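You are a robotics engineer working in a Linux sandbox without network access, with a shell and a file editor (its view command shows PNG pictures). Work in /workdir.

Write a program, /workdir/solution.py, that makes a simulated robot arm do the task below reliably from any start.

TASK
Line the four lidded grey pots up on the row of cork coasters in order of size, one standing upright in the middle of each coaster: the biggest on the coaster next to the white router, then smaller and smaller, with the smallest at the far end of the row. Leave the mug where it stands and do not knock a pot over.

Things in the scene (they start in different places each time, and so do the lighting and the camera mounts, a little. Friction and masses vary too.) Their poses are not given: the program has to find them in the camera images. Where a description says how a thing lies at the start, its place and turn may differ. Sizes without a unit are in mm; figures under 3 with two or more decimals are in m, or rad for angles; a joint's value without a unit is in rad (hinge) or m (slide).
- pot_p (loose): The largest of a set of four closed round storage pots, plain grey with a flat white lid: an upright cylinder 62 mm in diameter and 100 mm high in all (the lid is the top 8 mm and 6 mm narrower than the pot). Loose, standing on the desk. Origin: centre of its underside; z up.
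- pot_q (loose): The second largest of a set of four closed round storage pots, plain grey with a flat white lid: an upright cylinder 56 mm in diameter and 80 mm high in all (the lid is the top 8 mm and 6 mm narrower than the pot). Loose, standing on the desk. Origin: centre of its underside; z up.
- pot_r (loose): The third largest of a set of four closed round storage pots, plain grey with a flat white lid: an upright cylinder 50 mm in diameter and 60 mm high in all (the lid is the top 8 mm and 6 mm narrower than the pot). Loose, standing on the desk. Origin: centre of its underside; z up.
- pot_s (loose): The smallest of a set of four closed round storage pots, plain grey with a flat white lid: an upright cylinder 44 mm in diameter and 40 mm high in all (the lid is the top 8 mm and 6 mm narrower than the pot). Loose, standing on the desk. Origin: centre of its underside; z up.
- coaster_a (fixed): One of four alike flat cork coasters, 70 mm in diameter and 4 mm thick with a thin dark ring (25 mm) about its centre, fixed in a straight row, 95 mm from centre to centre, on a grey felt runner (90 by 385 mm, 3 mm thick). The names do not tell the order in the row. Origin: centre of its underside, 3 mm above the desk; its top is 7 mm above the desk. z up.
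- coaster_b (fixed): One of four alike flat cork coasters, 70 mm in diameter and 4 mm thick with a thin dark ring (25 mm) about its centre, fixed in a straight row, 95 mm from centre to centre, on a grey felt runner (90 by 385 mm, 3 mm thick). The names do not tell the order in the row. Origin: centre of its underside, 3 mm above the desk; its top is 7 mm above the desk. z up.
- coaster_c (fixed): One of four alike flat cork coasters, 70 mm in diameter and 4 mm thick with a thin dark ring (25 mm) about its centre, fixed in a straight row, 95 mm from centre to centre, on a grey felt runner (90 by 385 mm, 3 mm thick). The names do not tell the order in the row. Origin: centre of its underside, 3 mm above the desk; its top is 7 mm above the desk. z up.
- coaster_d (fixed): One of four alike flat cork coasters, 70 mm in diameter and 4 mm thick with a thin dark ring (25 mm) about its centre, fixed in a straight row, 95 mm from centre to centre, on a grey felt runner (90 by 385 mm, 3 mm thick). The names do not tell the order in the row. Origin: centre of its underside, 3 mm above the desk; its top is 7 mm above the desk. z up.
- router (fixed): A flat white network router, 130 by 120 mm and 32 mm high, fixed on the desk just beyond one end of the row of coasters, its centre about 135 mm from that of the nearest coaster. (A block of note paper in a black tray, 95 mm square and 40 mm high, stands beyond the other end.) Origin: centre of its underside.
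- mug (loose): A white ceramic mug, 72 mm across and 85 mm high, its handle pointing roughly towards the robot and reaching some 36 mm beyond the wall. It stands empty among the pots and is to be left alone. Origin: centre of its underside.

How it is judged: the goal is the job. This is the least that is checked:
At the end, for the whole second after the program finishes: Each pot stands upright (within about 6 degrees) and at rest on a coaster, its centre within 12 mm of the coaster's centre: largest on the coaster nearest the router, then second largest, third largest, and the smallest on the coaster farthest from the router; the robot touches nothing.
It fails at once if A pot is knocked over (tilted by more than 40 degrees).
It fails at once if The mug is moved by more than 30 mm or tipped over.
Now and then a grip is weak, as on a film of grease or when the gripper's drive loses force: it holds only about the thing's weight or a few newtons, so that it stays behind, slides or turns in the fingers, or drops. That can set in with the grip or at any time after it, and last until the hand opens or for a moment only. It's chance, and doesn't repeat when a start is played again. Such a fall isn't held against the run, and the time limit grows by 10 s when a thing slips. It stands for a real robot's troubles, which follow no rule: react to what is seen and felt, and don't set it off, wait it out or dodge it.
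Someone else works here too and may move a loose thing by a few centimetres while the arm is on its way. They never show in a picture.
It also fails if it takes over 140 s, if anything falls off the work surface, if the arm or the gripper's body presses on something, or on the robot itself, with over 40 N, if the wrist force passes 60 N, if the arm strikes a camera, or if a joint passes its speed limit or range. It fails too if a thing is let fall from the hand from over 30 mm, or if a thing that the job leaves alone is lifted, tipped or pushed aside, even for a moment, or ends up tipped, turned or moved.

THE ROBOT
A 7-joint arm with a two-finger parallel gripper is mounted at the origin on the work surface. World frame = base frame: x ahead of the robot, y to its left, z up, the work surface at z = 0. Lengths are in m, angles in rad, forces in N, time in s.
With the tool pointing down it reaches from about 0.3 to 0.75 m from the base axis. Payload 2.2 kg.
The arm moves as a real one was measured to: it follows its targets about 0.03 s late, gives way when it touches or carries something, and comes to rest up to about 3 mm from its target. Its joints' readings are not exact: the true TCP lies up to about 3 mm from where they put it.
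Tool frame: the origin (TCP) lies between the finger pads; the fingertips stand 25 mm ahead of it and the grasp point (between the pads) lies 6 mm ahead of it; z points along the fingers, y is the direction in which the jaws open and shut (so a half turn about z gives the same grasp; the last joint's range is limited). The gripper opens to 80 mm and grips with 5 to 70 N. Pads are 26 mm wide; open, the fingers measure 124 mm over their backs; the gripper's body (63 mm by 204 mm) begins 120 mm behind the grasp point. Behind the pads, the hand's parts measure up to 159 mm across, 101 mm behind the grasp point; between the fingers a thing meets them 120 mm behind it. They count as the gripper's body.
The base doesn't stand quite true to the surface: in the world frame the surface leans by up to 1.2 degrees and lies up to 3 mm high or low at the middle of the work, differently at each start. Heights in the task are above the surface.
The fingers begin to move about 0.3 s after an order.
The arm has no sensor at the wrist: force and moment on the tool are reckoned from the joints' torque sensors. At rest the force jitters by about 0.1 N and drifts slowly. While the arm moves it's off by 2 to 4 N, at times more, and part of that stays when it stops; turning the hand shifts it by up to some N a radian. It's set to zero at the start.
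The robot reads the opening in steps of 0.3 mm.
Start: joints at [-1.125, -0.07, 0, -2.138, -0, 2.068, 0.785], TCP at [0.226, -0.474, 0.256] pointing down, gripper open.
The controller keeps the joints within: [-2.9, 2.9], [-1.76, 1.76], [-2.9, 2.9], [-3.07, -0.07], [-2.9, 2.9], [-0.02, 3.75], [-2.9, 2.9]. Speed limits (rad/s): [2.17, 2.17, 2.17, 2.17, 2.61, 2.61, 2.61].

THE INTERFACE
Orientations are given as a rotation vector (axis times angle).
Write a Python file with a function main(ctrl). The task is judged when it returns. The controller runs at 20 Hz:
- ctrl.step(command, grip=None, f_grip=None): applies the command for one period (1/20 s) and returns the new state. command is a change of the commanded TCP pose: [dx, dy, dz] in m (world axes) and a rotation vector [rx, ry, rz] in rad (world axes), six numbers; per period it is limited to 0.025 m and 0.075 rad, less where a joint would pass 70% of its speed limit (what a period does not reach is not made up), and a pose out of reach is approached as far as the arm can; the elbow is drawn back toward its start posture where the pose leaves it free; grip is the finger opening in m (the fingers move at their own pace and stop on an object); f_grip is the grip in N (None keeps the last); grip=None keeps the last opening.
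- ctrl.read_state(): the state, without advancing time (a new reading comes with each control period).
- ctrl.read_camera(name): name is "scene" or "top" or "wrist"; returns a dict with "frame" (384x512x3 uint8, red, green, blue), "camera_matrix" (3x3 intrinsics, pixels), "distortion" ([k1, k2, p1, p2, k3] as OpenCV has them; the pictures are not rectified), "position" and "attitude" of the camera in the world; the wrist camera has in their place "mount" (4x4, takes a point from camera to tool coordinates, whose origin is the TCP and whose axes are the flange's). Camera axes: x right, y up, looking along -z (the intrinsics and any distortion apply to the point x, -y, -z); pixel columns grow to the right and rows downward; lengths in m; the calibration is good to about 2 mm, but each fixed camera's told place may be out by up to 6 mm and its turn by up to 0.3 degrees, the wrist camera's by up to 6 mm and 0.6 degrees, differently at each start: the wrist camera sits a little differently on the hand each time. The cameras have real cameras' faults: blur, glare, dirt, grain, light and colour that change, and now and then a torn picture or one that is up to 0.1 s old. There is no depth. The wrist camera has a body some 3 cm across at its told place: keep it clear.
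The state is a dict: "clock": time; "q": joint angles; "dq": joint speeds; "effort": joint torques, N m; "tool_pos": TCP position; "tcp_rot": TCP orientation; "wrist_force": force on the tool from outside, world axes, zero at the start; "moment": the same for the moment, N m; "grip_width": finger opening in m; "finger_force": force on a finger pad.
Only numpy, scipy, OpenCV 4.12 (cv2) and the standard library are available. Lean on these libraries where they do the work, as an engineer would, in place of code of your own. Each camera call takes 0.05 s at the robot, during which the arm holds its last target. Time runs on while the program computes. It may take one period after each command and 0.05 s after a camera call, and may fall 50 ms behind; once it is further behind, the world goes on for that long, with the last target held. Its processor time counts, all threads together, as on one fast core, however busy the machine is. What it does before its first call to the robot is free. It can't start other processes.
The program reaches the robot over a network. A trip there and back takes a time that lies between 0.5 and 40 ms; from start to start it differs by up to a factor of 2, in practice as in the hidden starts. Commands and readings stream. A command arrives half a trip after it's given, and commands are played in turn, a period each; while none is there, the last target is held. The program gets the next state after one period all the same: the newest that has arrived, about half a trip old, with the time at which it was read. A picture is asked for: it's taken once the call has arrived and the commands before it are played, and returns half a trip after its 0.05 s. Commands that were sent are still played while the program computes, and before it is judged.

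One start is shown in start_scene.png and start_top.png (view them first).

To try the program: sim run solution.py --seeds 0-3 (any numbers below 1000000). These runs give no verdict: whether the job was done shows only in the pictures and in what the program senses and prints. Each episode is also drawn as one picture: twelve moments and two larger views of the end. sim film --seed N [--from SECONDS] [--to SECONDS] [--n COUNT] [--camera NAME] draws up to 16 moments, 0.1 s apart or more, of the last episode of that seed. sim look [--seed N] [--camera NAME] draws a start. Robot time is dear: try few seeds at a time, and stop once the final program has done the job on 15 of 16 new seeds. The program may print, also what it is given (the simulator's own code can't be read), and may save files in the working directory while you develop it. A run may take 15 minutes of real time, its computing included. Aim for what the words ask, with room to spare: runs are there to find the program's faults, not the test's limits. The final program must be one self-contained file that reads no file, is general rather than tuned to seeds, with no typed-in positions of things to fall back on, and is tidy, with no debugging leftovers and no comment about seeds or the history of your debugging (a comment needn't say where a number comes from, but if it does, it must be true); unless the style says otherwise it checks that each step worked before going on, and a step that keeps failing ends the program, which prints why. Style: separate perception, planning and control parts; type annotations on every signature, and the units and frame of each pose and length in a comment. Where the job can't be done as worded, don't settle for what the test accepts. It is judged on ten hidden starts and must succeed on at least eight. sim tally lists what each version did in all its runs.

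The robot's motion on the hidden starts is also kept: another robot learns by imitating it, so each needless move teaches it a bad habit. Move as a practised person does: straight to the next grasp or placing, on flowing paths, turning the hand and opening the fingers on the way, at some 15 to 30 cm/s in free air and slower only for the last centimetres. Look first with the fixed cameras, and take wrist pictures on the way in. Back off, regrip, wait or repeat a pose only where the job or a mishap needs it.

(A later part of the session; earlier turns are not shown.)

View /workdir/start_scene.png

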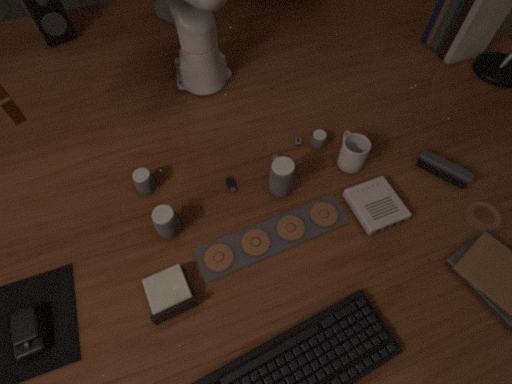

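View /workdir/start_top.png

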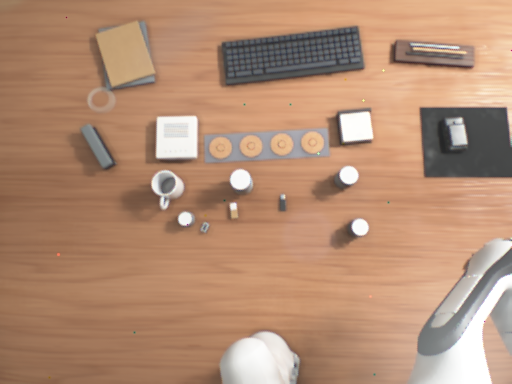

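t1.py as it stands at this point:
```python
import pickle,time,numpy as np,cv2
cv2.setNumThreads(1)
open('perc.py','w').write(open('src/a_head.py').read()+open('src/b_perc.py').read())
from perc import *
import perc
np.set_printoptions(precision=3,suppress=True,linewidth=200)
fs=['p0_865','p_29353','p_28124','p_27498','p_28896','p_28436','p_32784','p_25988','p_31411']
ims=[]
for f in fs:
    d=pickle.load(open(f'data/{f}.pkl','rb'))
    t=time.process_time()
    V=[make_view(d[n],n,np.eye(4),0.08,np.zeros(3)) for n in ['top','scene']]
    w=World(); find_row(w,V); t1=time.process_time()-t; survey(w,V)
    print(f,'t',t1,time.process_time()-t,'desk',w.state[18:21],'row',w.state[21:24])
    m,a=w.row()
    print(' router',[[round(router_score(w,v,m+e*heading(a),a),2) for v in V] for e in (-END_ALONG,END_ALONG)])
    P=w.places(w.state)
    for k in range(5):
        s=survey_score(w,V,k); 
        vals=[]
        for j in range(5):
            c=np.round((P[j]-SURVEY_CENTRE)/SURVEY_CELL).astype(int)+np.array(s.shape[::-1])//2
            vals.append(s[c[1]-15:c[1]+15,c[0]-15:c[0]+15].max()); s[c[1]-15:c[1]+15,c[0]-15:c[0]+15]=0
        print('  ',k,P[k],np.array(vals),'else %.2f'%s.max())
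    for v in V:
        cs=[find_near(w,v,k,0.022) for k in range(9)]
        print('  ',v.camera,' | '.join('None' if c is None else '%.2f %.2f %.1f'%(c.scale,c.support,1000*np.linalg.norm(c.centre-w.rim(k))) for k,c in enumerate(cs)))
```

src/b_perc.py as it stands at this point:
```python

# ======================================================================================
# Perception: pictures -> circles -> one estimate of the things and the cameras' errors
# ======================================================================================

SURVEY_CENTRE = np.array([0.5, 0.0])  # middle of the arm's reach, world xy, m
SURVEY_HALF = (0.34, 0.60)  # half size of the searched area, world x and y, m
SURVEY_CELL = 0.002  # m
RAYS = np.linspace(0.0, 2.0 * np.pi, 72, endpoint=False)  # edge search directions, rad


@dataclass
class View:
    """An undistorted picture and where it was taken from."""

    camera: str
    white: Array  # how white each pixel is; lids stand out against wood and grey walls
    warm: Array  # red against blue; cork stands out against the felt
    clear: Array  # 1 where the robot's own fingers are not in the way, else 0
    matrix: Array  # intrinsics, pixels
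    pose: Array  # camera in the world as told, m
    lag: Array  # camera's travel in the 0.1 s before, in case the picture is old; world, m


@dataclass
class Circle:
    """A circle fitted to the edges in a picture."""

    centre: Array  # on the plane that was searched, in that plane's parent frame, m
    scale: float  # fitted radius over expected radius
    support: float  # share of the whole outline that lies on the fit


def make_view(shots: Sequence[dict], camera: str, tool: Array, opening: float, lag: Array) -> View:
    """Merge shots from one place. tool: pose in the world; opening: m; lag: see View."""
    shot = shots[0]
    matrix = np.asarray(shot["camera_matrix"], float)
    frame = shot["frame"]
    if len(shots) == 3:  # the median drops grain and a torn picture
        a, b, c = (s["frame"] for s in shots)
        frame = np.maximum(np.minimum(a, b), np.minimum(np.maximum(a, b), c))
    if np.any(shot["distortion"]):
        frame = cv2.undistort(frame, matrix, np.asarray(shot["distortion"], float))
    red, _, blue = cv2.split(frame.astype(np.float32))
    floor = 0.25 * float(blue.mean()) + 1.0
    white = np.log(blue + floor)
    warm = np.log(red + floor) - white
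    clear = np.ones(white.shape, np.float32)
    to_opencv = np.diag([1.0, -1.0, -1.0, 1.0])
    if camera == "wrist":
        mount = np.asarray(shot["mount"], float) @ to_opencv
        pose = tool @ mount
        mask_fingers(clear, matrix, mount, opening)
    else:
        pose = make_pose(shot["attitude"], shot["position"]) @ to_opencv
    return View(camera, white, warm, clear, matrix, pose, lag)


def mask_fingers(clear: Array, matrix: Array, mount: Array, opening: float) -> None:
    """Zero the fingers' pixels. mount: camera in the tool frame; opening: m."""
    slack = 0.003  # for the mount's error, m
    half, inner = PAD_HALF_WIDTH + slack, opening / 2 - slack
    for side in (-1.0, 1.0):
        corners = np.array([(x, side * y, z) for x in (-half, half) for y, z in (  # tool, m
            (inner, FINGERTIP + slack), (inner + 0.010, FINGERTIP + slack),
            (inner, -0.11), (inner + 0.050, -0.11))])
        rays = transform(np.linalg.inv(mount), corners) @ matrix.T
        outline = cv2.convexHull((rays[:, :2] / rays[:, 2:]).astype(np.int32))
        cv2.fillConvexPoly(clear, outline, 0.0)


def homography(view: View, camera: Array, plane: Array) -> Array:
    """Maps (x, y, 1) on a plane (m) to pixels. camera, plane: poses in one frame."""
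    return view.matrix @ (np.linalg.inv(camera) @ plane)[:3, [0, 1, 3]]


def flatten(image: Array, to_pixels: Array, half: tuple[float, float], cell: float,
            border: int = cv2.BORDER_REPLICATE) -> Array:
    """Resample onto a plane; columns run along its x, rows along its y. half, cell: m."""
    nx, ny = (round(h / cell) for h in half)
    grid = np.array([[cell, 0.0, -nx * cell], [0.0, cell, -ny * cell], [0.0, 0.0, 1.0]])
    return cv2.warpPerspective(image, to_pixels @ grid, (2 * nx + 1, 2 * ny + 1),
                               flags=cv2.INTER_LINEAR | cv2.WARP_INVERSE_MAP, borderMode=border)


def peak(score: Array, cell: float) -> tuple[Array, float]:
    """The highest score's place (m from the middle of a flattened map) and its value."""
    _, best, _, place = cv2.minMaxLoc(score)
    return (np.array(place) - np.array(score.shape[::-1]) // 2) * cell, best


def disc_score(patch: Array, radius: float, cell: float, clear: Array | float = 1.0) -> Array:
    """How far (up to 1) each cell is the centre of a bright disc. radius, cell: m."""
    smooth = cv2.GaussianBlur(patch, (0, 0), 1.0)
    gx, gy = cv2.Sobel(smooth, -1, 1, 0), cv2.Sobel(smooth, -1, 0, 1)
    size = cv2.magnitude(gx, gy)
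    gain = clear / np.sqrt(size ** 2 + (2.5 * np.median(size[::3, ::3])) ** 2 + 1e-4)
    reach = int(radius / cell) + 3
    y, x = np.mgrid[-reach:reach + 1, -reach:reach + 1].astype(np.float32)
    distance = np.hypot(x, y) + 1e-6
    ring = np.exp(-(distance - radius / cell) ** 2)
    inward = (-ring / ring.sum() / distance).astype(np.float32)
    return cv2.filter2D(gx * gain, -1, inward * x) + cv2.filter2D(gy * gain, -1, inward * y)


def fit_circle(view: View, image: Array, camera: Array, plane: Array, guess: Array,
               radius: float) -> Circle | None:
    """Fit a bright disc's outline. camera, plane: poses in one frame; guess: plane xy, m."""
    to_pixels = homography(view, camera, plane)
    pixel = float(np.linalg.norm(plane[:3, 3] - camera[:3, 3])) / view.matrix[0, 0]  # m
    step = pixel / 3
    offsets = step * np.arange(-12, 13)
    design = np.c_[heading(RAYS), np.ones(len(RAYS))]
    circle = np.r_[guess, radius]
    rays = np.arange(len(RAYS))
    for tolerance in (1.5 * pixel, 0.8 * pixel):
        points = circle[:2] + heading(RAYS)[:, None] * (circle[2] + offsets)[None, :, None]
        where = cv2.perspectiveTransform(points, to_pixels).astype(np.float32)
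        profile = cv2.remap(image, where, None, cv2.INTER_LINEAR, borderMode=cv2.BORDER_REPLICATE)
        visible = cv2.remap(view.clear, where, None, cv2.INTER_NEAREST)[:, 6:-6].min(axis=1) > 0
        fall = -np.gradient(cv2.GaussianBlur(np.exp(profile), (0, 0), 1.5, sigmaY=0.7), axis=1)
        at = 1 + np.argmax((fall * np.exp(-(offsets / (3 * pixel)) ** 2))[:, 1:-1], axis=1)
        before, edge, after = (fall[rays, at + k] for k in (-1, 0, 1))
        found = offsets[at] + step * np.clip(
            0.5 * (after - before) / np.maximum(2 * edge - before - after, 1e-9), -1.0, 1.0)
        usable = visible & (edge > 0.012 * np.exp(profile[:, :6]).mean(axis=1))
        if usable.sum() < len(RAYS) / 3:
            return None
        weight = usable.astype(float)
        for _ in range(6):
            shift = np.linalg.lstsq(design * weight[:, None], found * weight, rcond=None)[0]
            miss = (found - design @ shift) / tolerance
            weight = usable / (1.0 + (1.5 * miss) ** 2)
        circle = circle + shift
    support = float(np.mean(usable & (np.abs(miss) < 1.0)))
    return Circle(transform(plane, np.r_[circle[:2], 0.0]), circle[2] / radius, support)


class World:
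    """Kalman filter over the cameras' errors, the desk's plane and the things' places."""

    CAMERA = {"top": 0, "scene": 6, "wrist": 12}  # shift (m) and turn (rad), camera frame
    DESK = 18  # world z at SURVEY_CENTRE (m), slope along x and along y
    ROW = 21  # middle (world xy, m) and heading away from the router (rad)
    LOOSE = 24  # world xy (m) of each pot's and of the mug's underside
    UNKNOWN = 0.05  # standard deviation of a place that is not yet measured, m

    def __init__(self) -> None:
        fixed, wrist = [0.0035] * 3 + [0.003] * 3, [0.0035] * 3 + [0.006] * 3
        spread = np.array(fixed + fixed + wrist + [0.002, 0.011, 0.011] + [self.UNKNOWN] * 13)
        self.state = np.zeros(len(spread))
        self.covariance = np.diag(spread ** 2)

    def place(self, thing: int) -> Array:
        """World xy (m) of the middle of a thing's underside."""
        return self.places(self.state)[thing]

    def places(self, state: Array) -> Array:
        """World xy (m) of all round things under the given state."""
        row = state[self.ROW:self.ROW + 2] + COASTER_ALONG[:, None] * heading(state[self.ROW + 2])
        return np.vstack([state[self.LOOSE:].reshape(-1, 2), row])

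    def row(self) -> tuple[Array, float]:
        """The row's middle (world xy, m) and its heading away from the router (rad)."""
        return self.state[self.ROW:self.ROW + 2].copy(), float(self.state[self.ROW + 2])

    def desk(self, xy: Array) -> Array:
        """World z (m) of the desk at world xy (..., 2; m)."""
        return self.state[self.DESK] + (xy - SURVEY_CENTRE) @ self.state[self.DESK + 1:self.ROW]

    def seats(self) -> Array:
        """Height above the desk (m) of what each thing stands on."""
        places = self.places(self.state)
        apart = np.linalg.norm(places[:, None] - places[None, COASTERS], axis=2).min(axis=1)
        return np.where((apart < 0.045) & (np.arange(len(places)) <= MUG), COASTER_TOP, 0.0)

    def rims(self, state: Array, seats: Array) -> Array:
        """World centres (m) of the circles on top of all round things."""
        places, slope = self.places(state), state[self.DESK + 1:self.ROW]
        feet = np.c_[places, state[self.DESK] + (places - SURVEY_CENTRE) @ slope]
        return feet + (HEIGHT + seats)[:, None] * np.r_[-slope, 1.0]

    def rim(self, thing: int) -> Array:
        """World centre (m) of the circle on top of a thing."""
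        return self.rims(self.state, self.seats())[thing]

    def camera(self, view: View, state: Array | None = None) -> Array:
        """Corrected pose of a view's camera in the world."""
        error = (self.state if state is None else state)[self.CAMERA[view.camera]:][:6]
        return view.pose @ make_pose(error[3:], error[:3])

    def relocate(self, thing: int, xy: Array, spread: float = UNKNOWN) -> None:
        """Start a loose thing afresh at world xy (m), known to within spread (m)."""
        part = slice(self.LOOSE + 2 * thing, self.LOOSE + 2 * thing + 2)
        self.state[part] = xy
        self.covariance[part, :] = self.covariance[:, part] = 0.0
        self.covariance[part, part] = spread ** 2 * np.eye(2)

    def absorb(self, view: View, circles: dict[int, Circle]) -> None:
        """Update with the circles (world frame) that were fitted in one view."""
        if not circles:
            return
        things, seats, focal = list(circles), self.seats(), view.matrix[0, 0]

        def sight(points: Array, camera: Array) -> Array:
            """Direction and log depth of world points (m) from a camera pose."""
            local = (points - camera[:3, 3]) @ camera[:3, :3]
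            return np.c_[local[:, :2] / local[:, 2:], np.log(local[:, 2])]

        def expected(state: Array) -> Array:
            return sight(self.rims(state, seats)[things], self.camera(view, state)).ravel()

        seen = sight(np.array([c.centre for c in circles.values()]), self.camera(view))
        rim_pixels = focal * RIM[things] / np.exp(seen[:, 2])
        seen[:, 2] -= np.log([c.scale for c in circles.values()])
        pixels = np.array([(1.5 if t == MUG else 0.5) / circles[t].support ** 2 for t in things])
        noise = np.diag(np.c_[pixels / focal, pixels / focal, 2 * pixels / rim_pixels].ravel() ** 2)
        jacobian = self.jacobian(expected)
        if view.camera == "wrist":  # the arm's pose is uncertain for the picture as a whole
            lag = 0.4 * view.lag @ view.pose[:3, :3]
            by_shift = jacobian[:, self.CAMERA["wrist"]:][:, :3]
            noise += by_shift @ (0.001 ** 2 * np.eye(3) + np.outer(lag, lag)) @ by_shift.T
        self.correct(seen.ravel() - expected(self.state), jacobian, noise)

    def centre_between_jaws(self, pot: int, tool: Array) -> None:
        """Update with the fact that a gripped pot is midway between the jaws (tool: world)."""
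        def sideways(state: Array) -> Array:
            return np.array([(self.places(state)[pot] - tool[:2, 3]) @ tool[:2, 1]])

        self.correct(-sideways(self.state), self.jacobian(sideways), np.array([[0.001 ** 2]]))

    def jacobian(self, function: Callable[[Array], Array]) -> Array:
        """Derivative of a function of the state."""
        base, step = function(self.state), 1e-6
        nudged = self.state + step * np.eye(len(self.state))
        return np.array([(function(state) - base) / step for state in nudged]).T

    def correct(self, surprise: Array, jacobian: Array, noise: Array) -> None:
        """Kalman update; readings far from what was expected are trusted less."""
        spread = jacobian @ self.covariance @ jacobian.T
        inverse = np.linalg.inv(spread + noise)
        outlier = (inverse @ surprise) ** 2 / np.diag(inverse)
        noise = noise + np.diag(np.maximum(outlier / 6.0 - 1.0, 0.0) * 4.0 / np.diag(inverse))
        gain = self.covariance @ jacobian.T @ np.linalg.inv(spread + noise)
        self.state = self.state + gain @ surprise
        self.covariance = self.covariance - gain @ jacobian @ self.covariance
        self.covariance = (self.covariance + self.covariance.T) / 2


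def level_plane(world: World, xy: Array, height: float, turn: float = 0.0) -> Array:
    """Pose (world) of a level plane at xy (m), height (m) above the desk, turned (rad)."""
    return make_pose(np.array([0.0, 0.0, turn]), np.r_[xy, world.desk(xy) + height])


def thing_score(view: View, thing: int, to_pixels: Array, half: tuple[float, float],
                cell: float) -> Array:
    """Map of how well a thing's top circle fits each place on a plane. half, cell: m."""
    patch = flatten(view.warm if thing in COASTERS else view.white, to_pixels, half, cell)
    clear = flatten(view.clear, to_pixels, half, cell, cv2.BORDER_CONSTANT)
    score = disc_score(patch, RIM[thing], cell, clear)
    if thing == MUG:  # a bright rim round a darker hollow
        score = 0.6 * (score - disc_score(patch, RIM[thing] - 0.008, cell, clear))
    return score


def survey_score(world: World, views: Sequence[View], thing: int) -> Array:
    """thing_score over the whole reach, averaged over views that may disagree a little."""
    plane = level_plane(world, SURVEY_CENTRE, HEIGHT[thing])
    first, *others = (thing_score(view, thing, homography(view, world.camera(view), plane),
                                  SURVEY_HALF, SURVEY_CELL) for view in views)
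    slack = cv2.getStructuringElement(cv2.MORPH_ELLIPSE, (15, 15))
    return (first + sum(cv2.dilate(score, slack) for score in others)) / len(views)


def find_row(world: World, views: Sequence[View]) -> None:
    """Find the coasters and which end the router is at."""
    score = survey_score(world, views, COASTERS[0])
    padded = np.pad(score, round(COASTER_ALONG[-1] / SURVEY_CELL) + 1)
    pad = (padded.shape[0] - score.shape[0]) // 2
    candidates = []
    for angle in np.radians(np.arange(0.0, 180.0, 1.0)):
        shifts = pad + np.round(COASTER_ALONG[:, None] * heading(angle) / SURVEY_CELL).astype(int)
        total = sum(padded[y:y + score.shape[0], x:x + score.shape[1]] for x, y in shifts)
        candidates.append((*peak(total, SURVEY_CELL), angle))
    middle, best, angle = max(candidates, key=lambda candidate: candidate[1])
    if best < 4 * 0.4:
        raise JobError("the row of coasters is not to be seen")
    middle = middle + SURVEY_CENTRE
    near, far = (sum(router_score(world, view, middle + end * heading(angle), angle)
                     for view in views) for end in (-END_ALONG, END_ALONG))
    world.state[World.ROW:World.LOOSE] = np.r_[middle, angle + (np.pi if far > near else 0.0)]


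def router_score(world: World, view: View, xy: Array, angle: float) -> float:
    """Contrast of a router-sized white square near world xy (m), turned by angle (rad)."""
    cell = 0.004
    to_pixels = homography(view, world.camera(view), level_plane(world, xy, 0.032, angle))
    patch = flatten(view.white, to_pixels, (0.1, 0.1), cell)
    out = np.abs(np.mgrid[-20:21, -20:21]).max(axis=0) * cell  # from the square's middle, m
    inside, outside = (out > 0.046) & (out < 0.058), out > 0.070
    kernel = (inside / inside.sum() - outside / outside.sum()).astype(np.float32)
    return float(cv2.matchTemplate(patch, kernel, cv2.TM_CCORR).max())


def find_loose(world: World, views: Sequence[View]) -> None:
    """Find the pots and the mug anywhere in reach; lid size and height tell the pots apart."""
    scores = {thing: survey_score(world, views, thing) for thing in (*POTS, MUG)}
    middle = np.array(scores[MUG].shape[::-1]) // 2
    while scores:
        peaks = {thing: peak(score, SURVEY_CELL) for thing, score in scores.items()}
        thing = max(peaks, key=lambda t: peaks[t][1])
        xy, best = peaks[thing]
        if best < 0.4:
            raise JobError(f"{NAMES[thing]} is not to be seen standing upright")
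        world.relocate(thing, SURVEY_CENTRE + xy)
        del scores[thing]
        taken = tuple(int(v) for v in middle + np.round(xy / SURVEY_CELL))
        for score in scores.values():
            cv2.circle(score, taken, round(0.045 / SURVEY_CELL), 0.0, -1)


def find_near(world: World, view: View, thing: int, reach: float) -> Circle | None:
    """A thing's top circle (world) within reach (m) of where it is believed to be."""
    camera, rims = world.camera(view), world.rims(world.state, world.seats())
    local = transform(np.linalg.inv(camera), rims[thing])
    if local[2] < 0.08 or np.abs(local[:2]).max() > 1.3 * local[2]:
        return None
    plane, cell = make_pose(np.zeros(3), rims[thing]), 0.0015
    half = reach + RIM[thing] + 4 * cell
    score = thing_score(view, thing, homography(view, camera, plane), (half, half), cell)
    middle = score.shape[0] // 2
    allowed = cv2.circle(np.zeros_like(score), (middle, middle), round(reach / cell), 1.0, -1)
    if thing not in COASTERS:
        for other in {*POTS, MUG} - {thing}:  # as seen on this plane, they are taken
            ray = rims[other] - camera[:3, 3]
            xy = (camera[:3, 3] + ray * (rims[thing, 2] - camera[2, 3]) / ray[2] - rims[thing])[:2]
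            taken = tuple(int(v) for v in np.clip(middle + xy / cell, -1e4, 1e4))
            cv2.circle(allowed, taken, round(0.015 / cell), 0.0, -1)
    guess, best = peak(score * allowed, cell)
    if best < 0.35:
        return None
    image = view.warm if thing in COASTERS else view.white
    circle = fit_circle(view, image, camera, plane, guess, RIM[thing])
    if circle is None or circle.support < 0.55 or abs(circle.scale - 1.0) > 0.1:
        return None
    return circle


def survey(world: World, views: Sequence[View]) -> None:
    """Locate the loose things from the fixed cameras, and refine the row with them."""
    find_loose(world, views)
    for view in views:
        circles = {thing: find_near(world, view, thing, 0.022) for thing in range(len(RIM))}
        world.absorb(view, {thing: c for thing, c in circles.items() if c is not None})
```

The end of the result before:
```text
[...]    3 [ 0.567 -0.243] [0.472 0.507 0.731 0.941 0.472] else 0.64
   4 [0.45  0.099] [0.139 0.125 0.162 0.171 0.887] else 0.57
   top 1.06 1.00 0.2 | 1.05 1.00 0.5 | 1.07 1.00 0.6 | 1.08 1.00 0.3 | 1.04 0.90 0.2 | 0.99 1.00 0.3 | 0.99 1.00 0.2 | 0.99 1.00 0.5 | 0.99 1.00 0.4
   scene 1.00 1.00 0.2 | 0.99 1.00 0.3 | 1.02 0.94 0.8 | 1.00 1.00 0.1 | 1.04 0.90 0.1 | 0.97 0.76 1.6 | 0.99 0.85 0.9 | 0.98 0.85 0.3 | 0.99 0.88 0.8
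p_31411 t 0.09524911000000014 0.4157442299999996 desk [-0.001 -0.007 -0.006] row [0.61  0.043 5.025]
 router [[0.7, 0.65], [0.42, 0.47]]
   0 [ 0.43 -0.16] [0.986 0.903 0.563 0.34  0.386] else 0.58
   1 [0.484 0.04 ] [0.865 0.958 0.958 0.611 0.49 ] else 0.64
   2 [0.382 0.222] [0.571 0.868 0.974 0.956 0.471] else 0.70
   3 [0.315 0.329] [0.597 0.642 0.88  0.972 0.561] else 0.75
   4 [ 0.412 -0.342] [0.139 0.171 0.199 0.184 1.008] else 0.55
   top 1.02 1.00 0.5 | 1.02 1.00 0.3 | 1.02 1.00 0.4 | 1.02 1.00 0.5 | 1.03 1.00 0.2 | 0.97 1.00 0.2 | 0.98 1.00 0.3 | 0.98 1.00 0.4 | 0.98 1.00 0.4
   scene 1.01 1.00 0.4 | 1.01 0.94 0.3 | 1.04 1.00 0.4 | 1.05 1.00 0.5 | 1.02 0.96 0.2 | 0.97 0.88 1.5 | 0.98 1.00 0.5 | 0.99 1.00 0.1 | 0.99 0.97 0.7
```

```bash
cd /workdir; python3 - <<'E'
s=open('src/b_perc.py').read()
a=s.index('def router_score'); 
s=s[:a]+'''def router_score(world: World, view: View, xy: Array, angle: float) -> float:
    """Weakest side of a router-sized white square near world xy (m), turned by angle (rad)."""
    cell = 0.004
    to_pixels = homography(view, world.camera(view), level_plane(world, xy, 0.032, angle))
    patch = flatten(view.white, to_pixels, (0.1, 0.1), cell)
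    y, x = np.mgrid[-20:21, -20:21] * cell  # from the square's middle, m
    inside = (x > 0.046) & (x < 0.058) & (np.abs(y) < 0.05)
    outside = (x > 0.070) & (np.abs(y) < 0.05)
    side = (inside / inside.sum() - outside / outside.sum()).astype(np.float32)
    contrasts = [cv2.matchTemplate(patch, np.rot90(side, k).copy(), cv2.TM_CCORR) for k in range(4)]
    return float(np.min(contrasts, axis=0).max())


def find_loose(world: World, views: Sequence[View]) -> None:
    """Find the mug and the pots anywhere in reach, and tell the pots apart."""
    scores = {thing: survey_score(world, views, thing) for thing in (*POTS, MUG)}
    middle = np.array(scores[MUG].shape[::-1]) // 2
    lids = []
    for kinds in [(MUG,)] + [POTS] * len(POTS):
        xy, best, kind = max(((*peak(scores[k], SURVEY_CELL), k) for k in kinds),
                             key=lambda candidate: candidate[1])
        if best < (0.55 if kind == MUG else 0.7):
            raise JobError(f"{'the mug' if kind == MUG else 'a pot'} is not to be seen upright")
        taken = tuple(int(v) for v in middle + np.round(xy / SURVEY_CELL))
        for score in scores.values():
            cv2.circle(score, taken, round(0.045 / SURVEY_CELL), 0.0, -1)
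        if kind == MUG:
            world.relocate(MUG, SURVEY_CENTRE + xy)
        else:
            lids.append(measure_lid(world, views, SURVEY_CENTRE + xy, kind))
    for pot, (xy, _) in zip(POTS, sorted(lids, key=lambda lid: -lid[1])):
        world.relocate(pot, xy)


def measure_lid(world: World, views: Sequence[View], xy: Array, kind: int) -> tuple[Array, float]:
    """A lid's world xy and its pot's height (m), given a rough xy and a likely pot."""
    plane = level_plane(world, xy, HEIGHT[kind])
    normals, anchors, radii = [], [], []
    for view in views:
        camera, half = world.camera(view), (0.06, 0.06)
        score = thing_score(view, kind, homography(view, camera, plane), half, SURVEY_CELL)
        guess, _ = peak(score[18:-18, 18:-18], SURVEY_CELL)
        circle = fit_circle(view, view.white, camera, plane, guess, RIM[kind])
        if circle is None:
            return xy, float(HEIGHT[kind])
        ray = circle.centre - camera[:3, 3]
        normals.append(np.eye(3) - np.outer(ray, ray) / (ray @ ray))
        anchors.append(normals[-1] @ camera[:3, 3])
        radii.append(circle.scale * RIM[kind])
    centre = np.linalg.solve(sum(normals), sum(anchors))
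    by_radius = np.polyval(np.polyfit(RIM[:MUG], HEIGHT[:MUG], 1), np.mean(radii))
    return centre[:2], float(0.7 * (centre[2] - world.desk(xy)) + 0.3 * by_radius)


def find_near(world: World, view: View, thing: int, reach: float) -> Circle | None:
    """A thing's top circle (world) within reach (m) of where it is believed to be."""
    camera, rims = world.camera(view), world.rims(world.state, world.seats())
    local = transform(np.linalg.inv(camera), rims[thing])
    if local[2] < 0.08 or np.abs(local[:2]).max() > 1.3 * local[2]:
        return None
    plane, cell = make_pose(np.zeros(3), rims[thing]), 0.0015
    half = reach + RIM[thing] + 4 * cell
    score = thing_score(view, thing, homography(view, camera, plane), (half, half), cell)
    middle = score.shape[0] // 2
    allowed = cv2.circle(np.zeros_like(score), (middle, middle), round(reach / cell), 1.0, -1)
    if thing not in COASTERS:
        for other in {*POTS, MUG} - {thing}:  # where they appear on this plane is taken
            ray = rims[other] - camera[:3, 3]
            xy = (camera[:3, 3] + ray * (rims[thing, 2] - camera[2, 3]) / ray[2] - rims[thing])[:2]
            taken = tuple(int(v) for v in np.clip(middle + xy / cell, -1e4, 1e4))
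            cv2.circle(allowed, taken, round(0.02 / cell), 0.0, -1)
    guess, best = peak(score * allowed, cell)
    if best < 0.35:
        return None
    image = view.warm if thing in COASTERS else view.white
    circle = fit_circle(view, image, camera, plane, guess, RIM[thing])
    rim_pixels = view.matrix[0, 0] * RIM[thing] / local[2]
    if circle is None or circle.support < 0.5 or abs(circle.scale - 1) > 0.06 + 0.6 / rim_pixels:
        return None
    return circle


def track(world: World, view: View, things: Iterable[int], reach: float = 0.08) -> set[int]:
    """Update things from a view, seeking moved ones within reach (m); returns those seen."""
    covered = {c for c in COASTERS for pot in POTS
               if np.linalg.norm(world.place(pot) - world.place(c)) < 0.05}
    circles = {}
    for thing in set(things) - covered:
        circle = find_near(world, view, thing, 0.02)
        if circle is None and thing not in COASTERS:
            circle = find_near(world, view, thing, reach)
            if circle is not None and circle.support < 0.75:
                circle = None
        if circle is not None:
            circles[thing] = circle
    world.absorb(view, circles)
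    return set(circles)


def measure_held(world: World, view: View, tool: Array, pot: int, lid: Array) -> Array | None:
    """Centre (tool frame, m) of the held pot's lid, last seen at lid. tool: world pose."""
    camera = np.linalg.inv(tool) @ world.camera(view)
    best, cell, half = (0.0, lid, np.zeros(2)), 0.001, (RIM[pot] + 0.012,) * 2
    for slide in (0.0, 0.008, 0.016, 0.024):
        plane = make_pose(np.zeros(3), lid + [0.0, 0.0, slide])
        guess, score = peak(thing_score(view, pot, homography(view, camera, plane), half, cell), cell)
        if score > best[0]:
            best = (score, plane, guess)
    if best[0] < 0.3:
        return None
    circle = fit_circle(view, view.white, camera, best[1], best[2], RIM[pot])
    if circle is None or circle.support < 0.4:
        return None
    return camera[:3, 3] + (circle.centre - camera[:3, 3]) / circle.scale

'''
s=s.replace('''        self.correct(seen.ravel() - expected(self.state), jacobian, noise)
''','''        surprise = seen.ravel() - expected(self.state)
        spread = jacobian @ self.covariance @ jacobian.T + noise
        for k, thing in enumerate(things):
            part = slice(3 * k, 3 * k + 2)
            misfit = surprise[part] @ np.linalg.solve(spread[part, part], surprise[part])
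            if thing not in COASTERS and misfit > 14.0 and circles[thing].support > 0.7:
                self.relocate(thing, self.place(thing))  # it has been moved
        self.correct(surprise, jacobian, noise)
''')
open('src/b_perc.py','w').write(s)
E
cat > src/c_plan.py <<'E'

# ======================================================================================
# Planning: order of the pots, turn of the hand, paths and their timing
# ======================================================================================

PERIOD = 0.05  # s
TRAVEL_SPEED, CARRY_SPEED, GATE_SPEED, TOUCH_SPEED = 0.28, 0.22, 0.09, 0.03  # m/s
ACCELERATION = 0.7  # m/s^2
TURN_LEVER = 0.22  # m of path that a turn of 1 rad counts as
GRIP_DEPTH = 0.022  # of the fingertips below a pot's shoulder, m
LOWEST_TIP = 0.015  # fingertips above the desk, clear of the small things on it, m
CARRY_HEIGHT = 0.040  # of a carried pot's underside above the desk, m
GATE_HEIGHT = 0.025  # of the fingertips above the lid at the last look, m
SIDE_ROOM, HEAD_ROOM = 0.035, 0.020  # wanted beside or above an obstacle, m


@dataclass
class Obstacle:
    """An upright box with rounded corners; a cylinder if its half size is zero."""

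    centre: Array  # world xy, m
    radius: float  # m
    top: float  # world z, m
    half: Array = field(default_factory=lambda: np.zeros(2))  # without the radius, m
    turn: float = 0.0  # rad

    def distance(self, xy: Array) -> Array:
        """Level distance (m) from world points (..., 2; m)."""
        axes = heading(self.turn + np.array([0.0, np.pi / 2]))
        outside = np.maximum(np.abs((xy - self.centre) @ axes.T) - self.half, 0.0)
        return np.hypot(outside[..., 0], outside[..., 1]) - self.radius


@dataclass
class Hand:
    """The shape that has to pass the obstacles."""

    opening: float  # m
    load_radius: float = 0.0  # of the held pot, m
    load_depth: float = 0.0  # of the held pot's underside below the TCP, m


def obstacles(world: World, without: int | None = None) -> list[Obstacle]:
    """Everything that stands tall near the work, but for one pot."""
    found = [Obstacle(world.place(t), RADIUS[t], world.rim(t)[2]) for t in (*POTS, MUG)
             if t != without]
    mug = world.place(MUG)
    toward_robot = -mug / np.linalg.norm(mug) - [1.0, 0.0]
    handle = mug + 0.032 * toward_robot / np.linalg.norm(toward_robot)
    found.append(Obstacle(handle, 0.045, world.rim(MUG)[2]))
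    middle, turn = world.row()
    for along, half, height in ((-END_ALONG, 0.065, 0.032), (END_ALONG, 0.055, 0.040)):
        centre = middle + along * heading(turn)
        found.append(Obstacle(centre, 0.0, world.desk(centre) + height, np.full(2, half), turn))
    return found


def room(waypoints: Array, hand: Hand, around: Sequence[Obstacle]) -> Array:
    """Clearance at waypoints (..., 4) as a share of the wanted one; at most 1."""
    xy, z = waypoints[..., :2], waypoints[..., 2]
    finger = (hand.opening + FINGER_THICKNESS) / 2 * heading(waypoints[..., 3] + np.pi / 2)
    parts = [(xy + side * finger, 0.015, z - FINGERTIP) for side in (-1.0, 1.0)]
    if hand.load_radius:
        parts.append((xy, hand.load_radius, z - hand.load_depth))
    least = np.ones(z.shape)
    for obstacle, (centre, radius, bottom) in itertools.product(around, parts):
        beside = (obstacle.distance(centre) - radius) / SIDE_ROOM
        least = np.minimum(least, np.maximum(beside, (bottom - obstacle.top) / HEAD_ROOM))
    return least


def choose_pot(world: World, start: Array, pots: Sequence[int]) -> int:
    """First pot of the order with the shortest, least hindered ways from world xy (m)."""
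    places = world.places(world.state)
    share = np.linspace(0.0, 1.0, 20)[:, None, None]
    ways = places[:MUG] + share * (places[MUG + 1:] - places[:MUG])
    gaps = np.linalg.norm(ways[:, :, None] - places, axis=3) - RADIUS[:MUG, None] - RADIUS
    hindrance = 0.2 * np.clip(1.0 - gaps.min(axis=0) / 0.03, 0.0, 1.0) + 2.0 * (gaps[-1] < 0.01)

    def cost(order: Sequence[int]) -> float:
        total, at, standing = 0.0, start, {*POTS, MUG}
        for pot in order:
            standing.remove(pot)
            total += np.linalg.norm(places[pot] - at) + hindrance[pot, list(standing)].sum()
            standing.add(COASTERS[pot])
            at = places[COASTERS[pot]]
        return total

    return min(itertools.permutations(pots), key=cost)[0]


def choose_yaw(position: Array, hand: Hand, around: Sequence[Obstacle], yaw: float) -> float:
    """Yaw (rad) near the given one that leaves the fingers room with the TCP there (world, m)."""
    twist = np.radians(np.arange(-90.0, 91.0, 5.0))  # keeps the last joint well within range
    yaws = np.arctan2(position[1], position[0]) + twist
    tight = 1.0 - room(np.c_[np.tile(position, (len(yaws), 1)), yaws], hand, around)
    return float(yaws[np.argmin(6.0 * tight ** 2 + 0.5 * (yaws - yaw) ** 2 + 0.4 * twist ** 2)])


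def grasp_position(world: World, pot: int) -> Array:
    """World position (m) of the TCP for gripping a pot below its shoulder."""
    lid = world.rim(pot)
    tip = max(lid[2] - LID_HEIGHT - GRIP_DEPTH, world.desk(lid[:2]) + LOWEST_TIP)
    return np.r_[lid[:2], tip + FINGERTIP]


def opening_for(pot: int) -> float:
    """Opening (m) with which the fingers pass down a pot's sides."""
    return min(MAX_OPENING, 2 * RADIUS[pot] + 0.026)


ARCH_BASIS = BSpline.design_matrix(np.linspace(0.0, 1.0, 41),
                                   np.r_[0.0, 0.0, np.linspace(0.0, 1.0, 5), 1.0, 1.0], 2).toarray()


def plan_arch(start: Array, end: Array, lowest: float, hand: Hand,
              around: Sequence[Obstacle]) -> Array:
    """A short, clear, smooth path (waypoints) that leaves upward and arrives downward.

    lowest is the least world z (m) of the TCP between the two ends.
    """
    span = end[:2] - start[:2]
    length = max(float(np.linalg.norm(span)), 1e-6)
    left = np.array([-span[1], span[0]]) / length
    corner = min(0.07, length / 3) / length  # share of the way that each bend takes
    levels = [(max(lowest, start[2] + 0.012) + up, max(lowest, end[2] + 0.012) + down)
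              for up in (0.0, 0.03, 0.06, 0.09) for down in (0.0, 0.03, 0.06, 0.09)]
    shapes = [(*level, 0.0, 0.0, corner) for level in levels]
    if hand.load_radius:  # a pot is rather taken round a thing than over it
        swings = np.array([-0.12, -0.08, -0.05, -0.025, 0.0, 0.025, 0.05, 0.08, 0.12])
        shapes += [(*levels[0], a, b, share) for a in swings for b in swings for share in (0.15, 0.3)
                   if a * b >= 0.0]
    z0, z1, swing0, swing1, share = np.array(shapes).T
    along = np.stack([0 * share, 0 * share, share, 1 - share, 1 + 0 * share, 1 + 0 * share], axis=1)
    control = start + along[..., None] * (end - start)
    control[:, 1:-1, 2] = z0[:, None] + along[:, 1:-1] * (z1 - z0)[:, None]
    control[:, 2, :2] += swing0[:, None] * left
    control[:, 3, :2] += swing1[:, None] * left
    paths = ARCH_BASIS @ control
    steps = np.linalg.norm(np.diff(paths[..., :3], axis=1), axis=2)
    tight = 1.0 - room(paths, hand, around)
    raised = (z0 - z0.min() + z1 - z1.min()) * (1.0 if hand.load_radius else 0.0)
    cost = ((steps * (1.0 + 12.0 * tight[:, 1:] ** 2)).sum(axis=1) + raised
            + 5.0 * np.maximum(tight.max(axis=1) - 0.6, 0.0))
    return paths[np.argmin(cost)]


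def veer(start: Array, end: Array, within: float) -> Array:
    """Path (waypoints) down to end that has made its sideways shift after within (m)."""
    z = np.linspace(start[2], end[2], 30)
    share = np.clip((start[2] - z) / max(min(within, start[2] - end[2]), 1e-6), 0.0, 1.0)
    path = start + (share ** 2 * (3.0 - 2.0 * share))[:, None] * (end - start)
    path[:, 2] = z
    return path


def schedule(path: Array, speed: float, entry: float = 0.0, leave: float = 0.0) -> Array:
    """One waypoint per period along a path. Top, first and last speed in m/s."""
    metric = np.array([1.0, 1.0, 1.0, TURN_LEVER])
    run = np.r_[0.0, np.cumsum(np.linalg.norm(np.diff(path * metric, axis=0), axis=1))]
    if run[-1] < 1e-4:
        return path[-1:]
    s, ds = np.linspace(0.0, run[-1], max(int(run[-1] / 0.004), 8) + 1, retstep=True)
    points = np.column_stack([np.interp(s, run, column) for column in path.T])
    bend = np.linalg.norm(np.gradient(np.gradient(points[:, :3], ds, axis=0), ds, axis=0), axis=1)
    squared = np.minimum(speed ** 2, 1.5 * ACCELERATION / (bend + 1e-6))
    squared[0], squared[-1] = min(squared[0], entry ** 2), min(squared[-1], leave ** 2)
    pace = np.sqrt((squared + 2 * ACCELERATION * np.abs(s[:, None] - s)).min(axis=1))
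    clock = np.r_[0.0, np.cumsum(2 * ds / (pace[:-1] + pace[1:]))]
    ticks = np.linspace(0.0, clock[-1], int(np.ceil(clock[-1] / PERIOD)) + 1)[1:]
    return np.column_stack([np.interp(ticks, clock, column) for column in points.T])


def raised(waypoint: Array, rise: float) -> Array:
    """The waypoint higher by rise (m)."""
    return waypoint + [0.0, 0.0, rise, 0.0]

E
sed -i 's/    raised = (z0/    climb = (z0/; s/\.sum(axis=1) + raised/.sum(axis=1) + climb/' src/c_plan.py
cat > src/d_ctrl.py <<'E'

# ======================================================================================
# Control: the arm's moves, and the job as a chain of checked steps
# ======================================================================================

GRIP_FORCE = 30.0  # N
FINGER_DELAY = 0.3  # s
BUMP_FORCE, TOUCH_FORCE = 10.0, 4.0  # upward, N
CENTRED = 0.006  # a pot farther than this from its coaster's centre is set again, m
ATTEMPTS = 5  # per pot
EVERYTHING = tuple(range(len(RIM)))


class Mishap(Exception):
    """A step did not work; the job looks again and goes on."""


class Arm:
    """Streams waypoints to the controller and takes pictures."""

    def __init__(self, ctrl: Any) -> None:
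        self.ctrl = ctrl
        self.state = ctrl.read_state()
        tool = self.tool()
        self.target = np.r_[tool[:3, 3], np.arctan2(tool[1, 0], tool[0, 0])]  # waypoint
        self.velocity = np.zeros(4)  # of the target, per s

    def tool(self) -> Array:
        """Measured pose of the tool in the world."""
        return make_pose(self.state["tcp_rot"], self.state["tool_pos"])

    def speed(self) -> float:
        """Speed of the target, m/s."""
        return float(np.linalg.norm(self.velocity[:3]))

    def lift_force(self) -> float:
        """Upward force on the tool, N."""
        return float(self.state["wrist_force"][2])

    def step(self, waypoint: Array, opening: float | None = None) -> None:
        """Head for a waypoint for one period, and order an opening (m) if one is given."""
        change = waypoint - self.target
        self.state = self.ctrl.step(np.r_[change[:3], 0.0, 0.0, change[3]], opening, GRIP_FORCE)
        self.target, self.velocity = waypoint.copy(), change / PERIOD

    def follow(self, waypoints: Array, stop: Callable[[], bool] = lambda: False) -> bool:
        """Play one waypoint per period; False if stop cut that short."""
        for waypoint in waypoints:
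            self.step(waypoint)
            if stop():
                return False
        return True

    def brake(self) -> None:
        """Come to rest along the present direction."""
        velocity = self.velocity
        for share in np.linspace(1.0, 0.0, int(self.speed() / (2 * ACCELERATION * PERIOD)) + 2)[1:]:
            self.step(self.target + share * velocity * PERIOD)

    def wait(self, done: Callable[[], bool], timeout: float) -> bool:
        """Stay put until done; False if timeout (s) passes first."""
        deadline = self.state["clock"] + timeout
        while not done():
            if self.state["clock"] > deadline:
                return False
            self.step(self.target)
        return True

    def look(self, camera: str, shots: int = 1) -> View:
        """Take a picture, or the median of three."""
        frames = [self.ctrl.read_camera(camera) for _ in range(shots)]
        self.state = self.ctrl.read_state()
        lag = 0.1 * self.velocity[:3]
        return make_view(frames, camera, self.tool(), self.state["grip_width"], lag)


class Job:
    """Takes each pot to its coaster."""

    def __init__(self, ctrl: Any) -> None:
        self.arm = Arm(ctrl)
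        self.world = World()
        self.home = self.arm.target.copy()

    def run(self) -> None:
        """Look, then move pots until all are seen in their places."""
        views = [self.arm.look(camera, 3) for camera in ("top", "scene")]
        find_row(self.world, views)
        find_loose(self.world, views)
        for view in views:
            track(self.world, view, EVERYTHING)
        tries = [0] * len(POTS)
        while True:
            while pots := self.misplaced():
                pot = choose_pot(self.world, self.arm.target[:2], pots)
                tries[pot] += 1
                if tries[pot] > ATTEMPTS:
                    raise JobError(f"{NAMES[pot]} is not in place after {ATTEMPTS} attempts")
                try:
                    self.approach(pot)
                    lid = self.grip(pot)
                    self.carry(pot, lid)
                    self.release(pot)
                except Mishap as mishap:
                    print(f"{NAMES[pot]}: {mishap}")
                    self.recover(pot)
            self.withdraw()
            for camera in ("wrist", "scene", "top"):
                track(self.world, self.arm.look(camera), POTS)
            if not self.misplaced():
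                return

    def offset(self, pot: int) -> float:
        """Distance (m) of a pot from its coaster's centre."""
        return float(np.linalg.norm(self.world.place(pot) - self.world.place(COASTERS[pot])))

    def misplaced(self) -> list[int]:
        """The pots that are not in the middle of their coasters."""
        return [pot for pot in POTS if self.offset(pot) > CENTRED]

    def clear_of_pots(self) -> Array:
        """The waypoint straight above, where the fingertips are over any pot between them."""
        tops = [self.world.rim(pot)[2] + FINGERTIP + 0.004 for pot in POTS
                if np.linalg.norm(self.world.place(pot) - self.arm.target[:2]) < 0.07]
        return raised(self.arm.target, max([0.0] + [top - self.arm.target[2] for top in tops]))

    def stations(self, pot: int) -> tuple[Array, Array]:
        """Waypoints of the last look above a pot and of the grasp."""
        position, hand = grasp_position(self.world, pot), Hand(opening_for(pot))
        yaw = choose_yaw(position, hand, obstacles(self.world, pot), self.arm.target[3])
        gate = np.r_[position[:2], self.world.rim(pot)[2] + GATE_HEIGHT + FINGERTIP, yaw]
        return gate, np.r_[position, yaw]

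    def approach(self, pot: int) -> None:
        """Bring the open fingers round a pot, looking at it on the way in."""
        arm, world = self.arm, self.world
        gate, grasp = self.stations(pot)
        clear = self.clear_of_pots()
        arch = plan_arch(clear, gate, 0.0, Hand(MAX_OPENING), obstacles(world))
        waypoints = schedule(np.vstack([arm.target, arch]), TRAVEL_SPEED, leave=GATE_SPEED)
        for waypoint in waypoints:
            arm.step(waypoint, opening_for(pot) if waypoint[2] >= clear[2] - 0.015 else None)
        for _ in range(3):
            if pot not in track(world, arm.look("wrist"), EVERYTHING):
                arm.brake()
                self.search(pot)
            yaw = arm.target[3]
            gate, grasp = self.stations(pot)
            cramped = room(np.r_[grasp[:3], yaw], Hand(opening_for(pot)), obstacles(world, pot)) < 0.3
            if np.linalg.norm(gate[:2] - arm.target[:2]) < 0.014 and not (
                    cramped and abs(gate[3] - yaw) > 0.3):
                grasp[3] = yaw
                break
            arch = plan_arch(arm.target, gate, 0.0, Hand(MAX_OPENING), obstacles(world))
            arm.follow(schedule(arch, TRAVEL_SPEED, leave=GATE_SPEED))
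        else:
            raise Mishap("it does not stay where it was seen")
        waypoints = schedule(veer(arm.target, grasp, GATE_HEIGHT - 0.003), 0.12, arm.speed())
        limit = arm.lift_force() + BUMP_FORCE
        if not arm.follow(waypoints, lambda: arm.lift_force() > limit):
            raise Mishap("the fingers came down on something")

    def grip(self, pot: int) -> Array:
        """Close on a pot; returns the centre of its lid (tool frame, m)."""
        arm, world = self.arm, self.world
        arm.step(arm.target, 0.0)
        for camera in ("scene", "top"):  # while the fingers start to move
            track(world, arm.look(camera), {*POTS, MUG} - {pot})
        width = 2 * RADIUS[pot]
        arm.wait(lambda: arm.state["finger_force"] > 0.7 * GRIP_FORCE
                 or arm.state["grip_width"] < width - 0.01, 1.2)
        if abs(arm.state["grip_width"] - width) > 0.0045:
            raise Mishap(f"the fingers closed to {arm.state['grip_width'] * 1000:.0f} mm")
        view = arm.look("wrist")
        world.relocate(pot, world.place(pot), 0.005)
        world.centre_between_jaws(pot, arm.tool())
        track(world, view, EVERYTHING)
        return transform(np.linalg.inv(arm.tool()), world.rim(pot))

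    def seat(self, pot: int, lid: Array, yaw: float) -> Array:
        """Waypoint at which a pot held with its lid there (tool, m) stands on its coaster."""
        centre = self.world.rim(COASTERS[pot])
        return np.r_[centre[:2] - lid[0] * heading(yaw), centre[2] + HEIGHT[pot] + lid[2], yaw]

    def carry(self, pot: int, lid: Array) -> None:
        """Take the held pot (lid centre: tool frame, m) to its coaster and set it down."""
        arm, world = self.arm, self.world
        width = arm.state["grip_width"]

        def lost() -> bool:
            return arm.state["grip_width"] < width - 0.004

        def check(arrived: bool) -> None:
            if not arrived and lost():
                world.relocate(pot, arm.state["tool_pos"][:2])
                raise Mishap("it slipped out of the fingers")

        around = obstacles(world, pot)
        depth = HEIGHT[pot] + lid[2]
        yaw = choose_yaw(self.seat(pot, lid, 0.0)[:3], Hand(opening_for(pot)), around, arm.target[3])
        lowest = max(world.desk(world.place(t)) for t in (pot, COASTERS[pot])) + CARRY_HEIGHT + depth
        arch = plan_arch(raised(arm.target, GRIP_DEPTH), raised(self.seat(pot, lid, yaw), 0.022),
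                         lowest, Hand(width, RADIUS[pot], depth), around)
        reference = measure_held(world, arm.look("wrist"), arm.tool(), pot, lid)
        check(arm.follow(schedule(np.vstack([arm.target, arch]), CARRY_SPEED, leave=0.06), lost))
        view = arm.look("wrist")
        now = measure_held(world, view, arm.tool(), pot, lid)
        print("held", lid, reference, now)
        track(world, view, set(EVERYTHING) - {pot, COASTERS[pot]})
        seat = self.seat(pot, lid, yaw)
        limit = arm.lift_force() + BUMP_FORCE
        fast = schedule(veer(arm.target, raised(seat, 0.006), 0.015), 0.07, arm.speed(), TOUCH_SPEED)
        check(arm.follow(fast, lambda: lost() or arm.lift_force() > limit))
        limit = arm.lift_force() + TOUCH_FORCE
        slow = schedule(np.array([arm.target, raised(seat, -0.006)]), TOUCH_SPEED, TOUCH_SPEED)
        check(arm.follow(slow, lambda: lost() or arm.lift_force() > limit))
        world.relocate(pot, arm.state["tool_pos"][:2] + lid[0] * heading(yaw), 0.004)

    def release(self, pot: int) -> None:
        """Open the fingers and see where the pot stands."""
        arm, world = self.arm, self.world
        arm.step(arm.target, opening_for(pot))
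        for camera in ("scene", "top"):  # while the fingers start to move
            track(world, arm.look(camera), {*POTS, MUG} - {pot})
        if not arm.wait(lambda: arm.state["grip_width"] > 2 * RADIUS[pot] + 0.012, 2.0):
            raise JobError("the fingers do not open")
        if pot not in track(world, arm.look("wrist"), EVERYTHING):
            raise Mishap("it is not to be seen on its coaster")
        print(f"{NAMES[pot]} set down {self.offset(pot) * 1000:.1f} mm from the coaster's centre")

    def withdraw(self) -> None:
        """Lift the open hand clear of the pots."""
        above = raised(self.clear_of_pots(), 0.05)
        self.arm.follow(schedule(np.array([self.arm.target, above]), 0.2))

    def recover(self, pot: int) -> None:
        """Open the hand, rise a little and find a pot again."""
        self.arm.brake()
        self.arm.step(self.arm.target, MAX_OPENING)
        self.arm.wait(lambda: self.arm.state["grip_width"] > 2 * RADIUS[pot] + 0.012, 2.0)
        self.withdraw()
        self.search(pot)

    def search(self, pot: int) -> None:
        """Find a pot that is not where it was expected, from here or with the arm away."""
        arm, world = self.arm, self.world
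        world.relocate(pot, world.place(pot))
        for camera in ("wrist", "scene", "top"):
            if pot in track(world, arm.look(camera), EVERYTHING, 0.12):
                return
        clear = self.clear_of_pots()
        arch = plan_arch(clear, self.home, 0.0, Hand(MAX_OPENING), obstacles(world))
        arm.follow(schedule(np.vstack([arm.target, arch]), TRAVEL_SPEED))
        views = [arm.look(camera, 3) for camera in ("top", "scene")]
        find_loose(world, views)
        for view in views:
            track(world, view, EVERYTHING)


def main(ctrl: Any) -> None:
    """Do the job, or print why it could not be done."""
    try:
        Job(ctrl).run()
        print("All four pots stand on their coasters.")
    except JobError as error:
        print(f"Stopped: {error}.")
E
cat > src/z_dev.py <<'E'

import pickle, time, traceback, copy
np.set_printoptions(precision=4, suppress=True, linewidth=160)
_main = main
LOG = []
class Spy:
    def __init__(s, c): s.c = c
    def read_state(s):
        r = s.c.read_state(); LOG.append(('state', r, time.process_time())); return r
    def step(s, cmd, grip=None, f_grip=None):
        t = time.process_time(); r = s.c.step(cmd, grip, f_grip); LOG.append(('step', r, np.array(cmd), grip, t, time.process_time())); return r
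    def read_camera(s, n):
        t = time.process_time(); r = s.c.read_camera(n); LOG.append(('cam', n, r, t, time.process_time())); return r
def _wrap(name):
    f = getattr(Job, name)
    def g(self, *a):
        LOG.append(('phase', name, a, self.arm.state['clock'], self.world.state.copy()))
        return f(self, *a)
    setattr(Job, name, g)
for _n in ('approach', 'grip', 'carry', 'release', 'withdraw', 'recover', 'search'):
    if hasattr(Job, _n): _wrap(_n)
_track = track
def track(world, view, things, *a):
    pre = (world.state.copy(), world.covariance.copy())
    r = _track(world, view, things, *a)
    LOG.append(('track', view.camera, view.pose, view.lag, pre, sorted(things), sorted(r), world.state.copy()))
    return r
def main(ctrl):
    try:
        _main(Spy(ctrl))
    except Exception:
        traceback.print_exc()
        print(traceback.format_exc())
    key = [l for l in LOG if l[0] == 'cam'][0][2]['position'][0]
    name = 'data/r_%05d.pkl' % int(abs(key) * 1e5)
    print(name, 'clock', ctrl.read_state()['clock'])
    pickle.dump(LOG, open(name, 'wb'))
E
cat > build.sh <<'E'
cat src/a_head.py src/b_perc.py src/c_plan.py src/d_ctrl.py > solution.py
cat solution.py src/z_dev.py > dev.py
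E
sh build.sh
cat > t1.py <<'E'
import pickle,time,numpy as np,cv2
cv2.setNumThreads(1)
from solution import *
import solution as S
np.set_printoptions(precision=3,suppress=True,linewidth=200)
fs=['p0_865','p_29353','p_28124','p_27498','p_28896','p_28436','p_32784','p_25988','p_31411']
ml=S.measure_lid
def m2(*a):
    r=ml(*a); print('%d:%.0f'%(a[-1],r[1]*1000),end=' '); return r
S.measure_lid=m2
for f in fs:
    d=pickle.load(open(f'data/{f}.pkl','rb'))
    t=time.process_time()
    V=[make_view(d[n],n,np.eye(4),0.08,np.zeros(3)) for n in ['top','scene']]
    w=World(); find_row(w,V); find_loose(w,V); print([len(track(w,v,EVERYTHING)) for v in V],end='')
    m,a=w.row()
    print(f,'t %.2f'%(time.process_time()-t),' router',[[round(router_score(w,v,m+e*heading(a),a),2) for v in V] for e in (-END_ALONG,END_ALONG)], choose_pot(w,np.array([.22,-.47]),POTS))
E
python3 t1.py
```

```text
3:50 0:112 1:93 2:75 [9, 9]p0_865 t 0.48  router [[0.08, 0.01], [-0.01, 0.02]] 3
3:32 0:94 2:52 1:74 [9, 9]p_29353 t 0.44  router [[0.11, 0.1], [0.02, 0.02]] 1
2:59 1:86 3:49 0:107 [9, 9]p_28124 t 0.44  router [[0.06, 0.18], [-0.03, 0.07]] 2
1:78 3:36 0:99 2:59 [9, 9]p_27498 t 0.44  router [[0.11, 0.35], [0.02, 0.02]] 3
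3:42 1:83 0:104 2:64 [9, 9]p_28896 t 0.44  router [[0.19, 0.15], [-0.02, 0.02]] 0
1:77 2:56 2:48 0:102 [9, 9]p_28436 t 0.47  router [[0.08, 0.26], [0.0, -0.01]] 1
3:42 0:100 1:80 2:60 [9, 9]p_32784 t 0.45  router [[0.1, 0.0], [-0.08, 0.01]] 2
3:42 1:80 0:103 2:66 [9, 9]p_25988 t 0.45  router [[0.06, 0.18], [-0.01, 0.03]] 3
0:95 2:54 3:33 1:74 [9, 9]p_31411 t 0.44  router [[0.14, 0.2], [-0.0, 0.0]] 0
```

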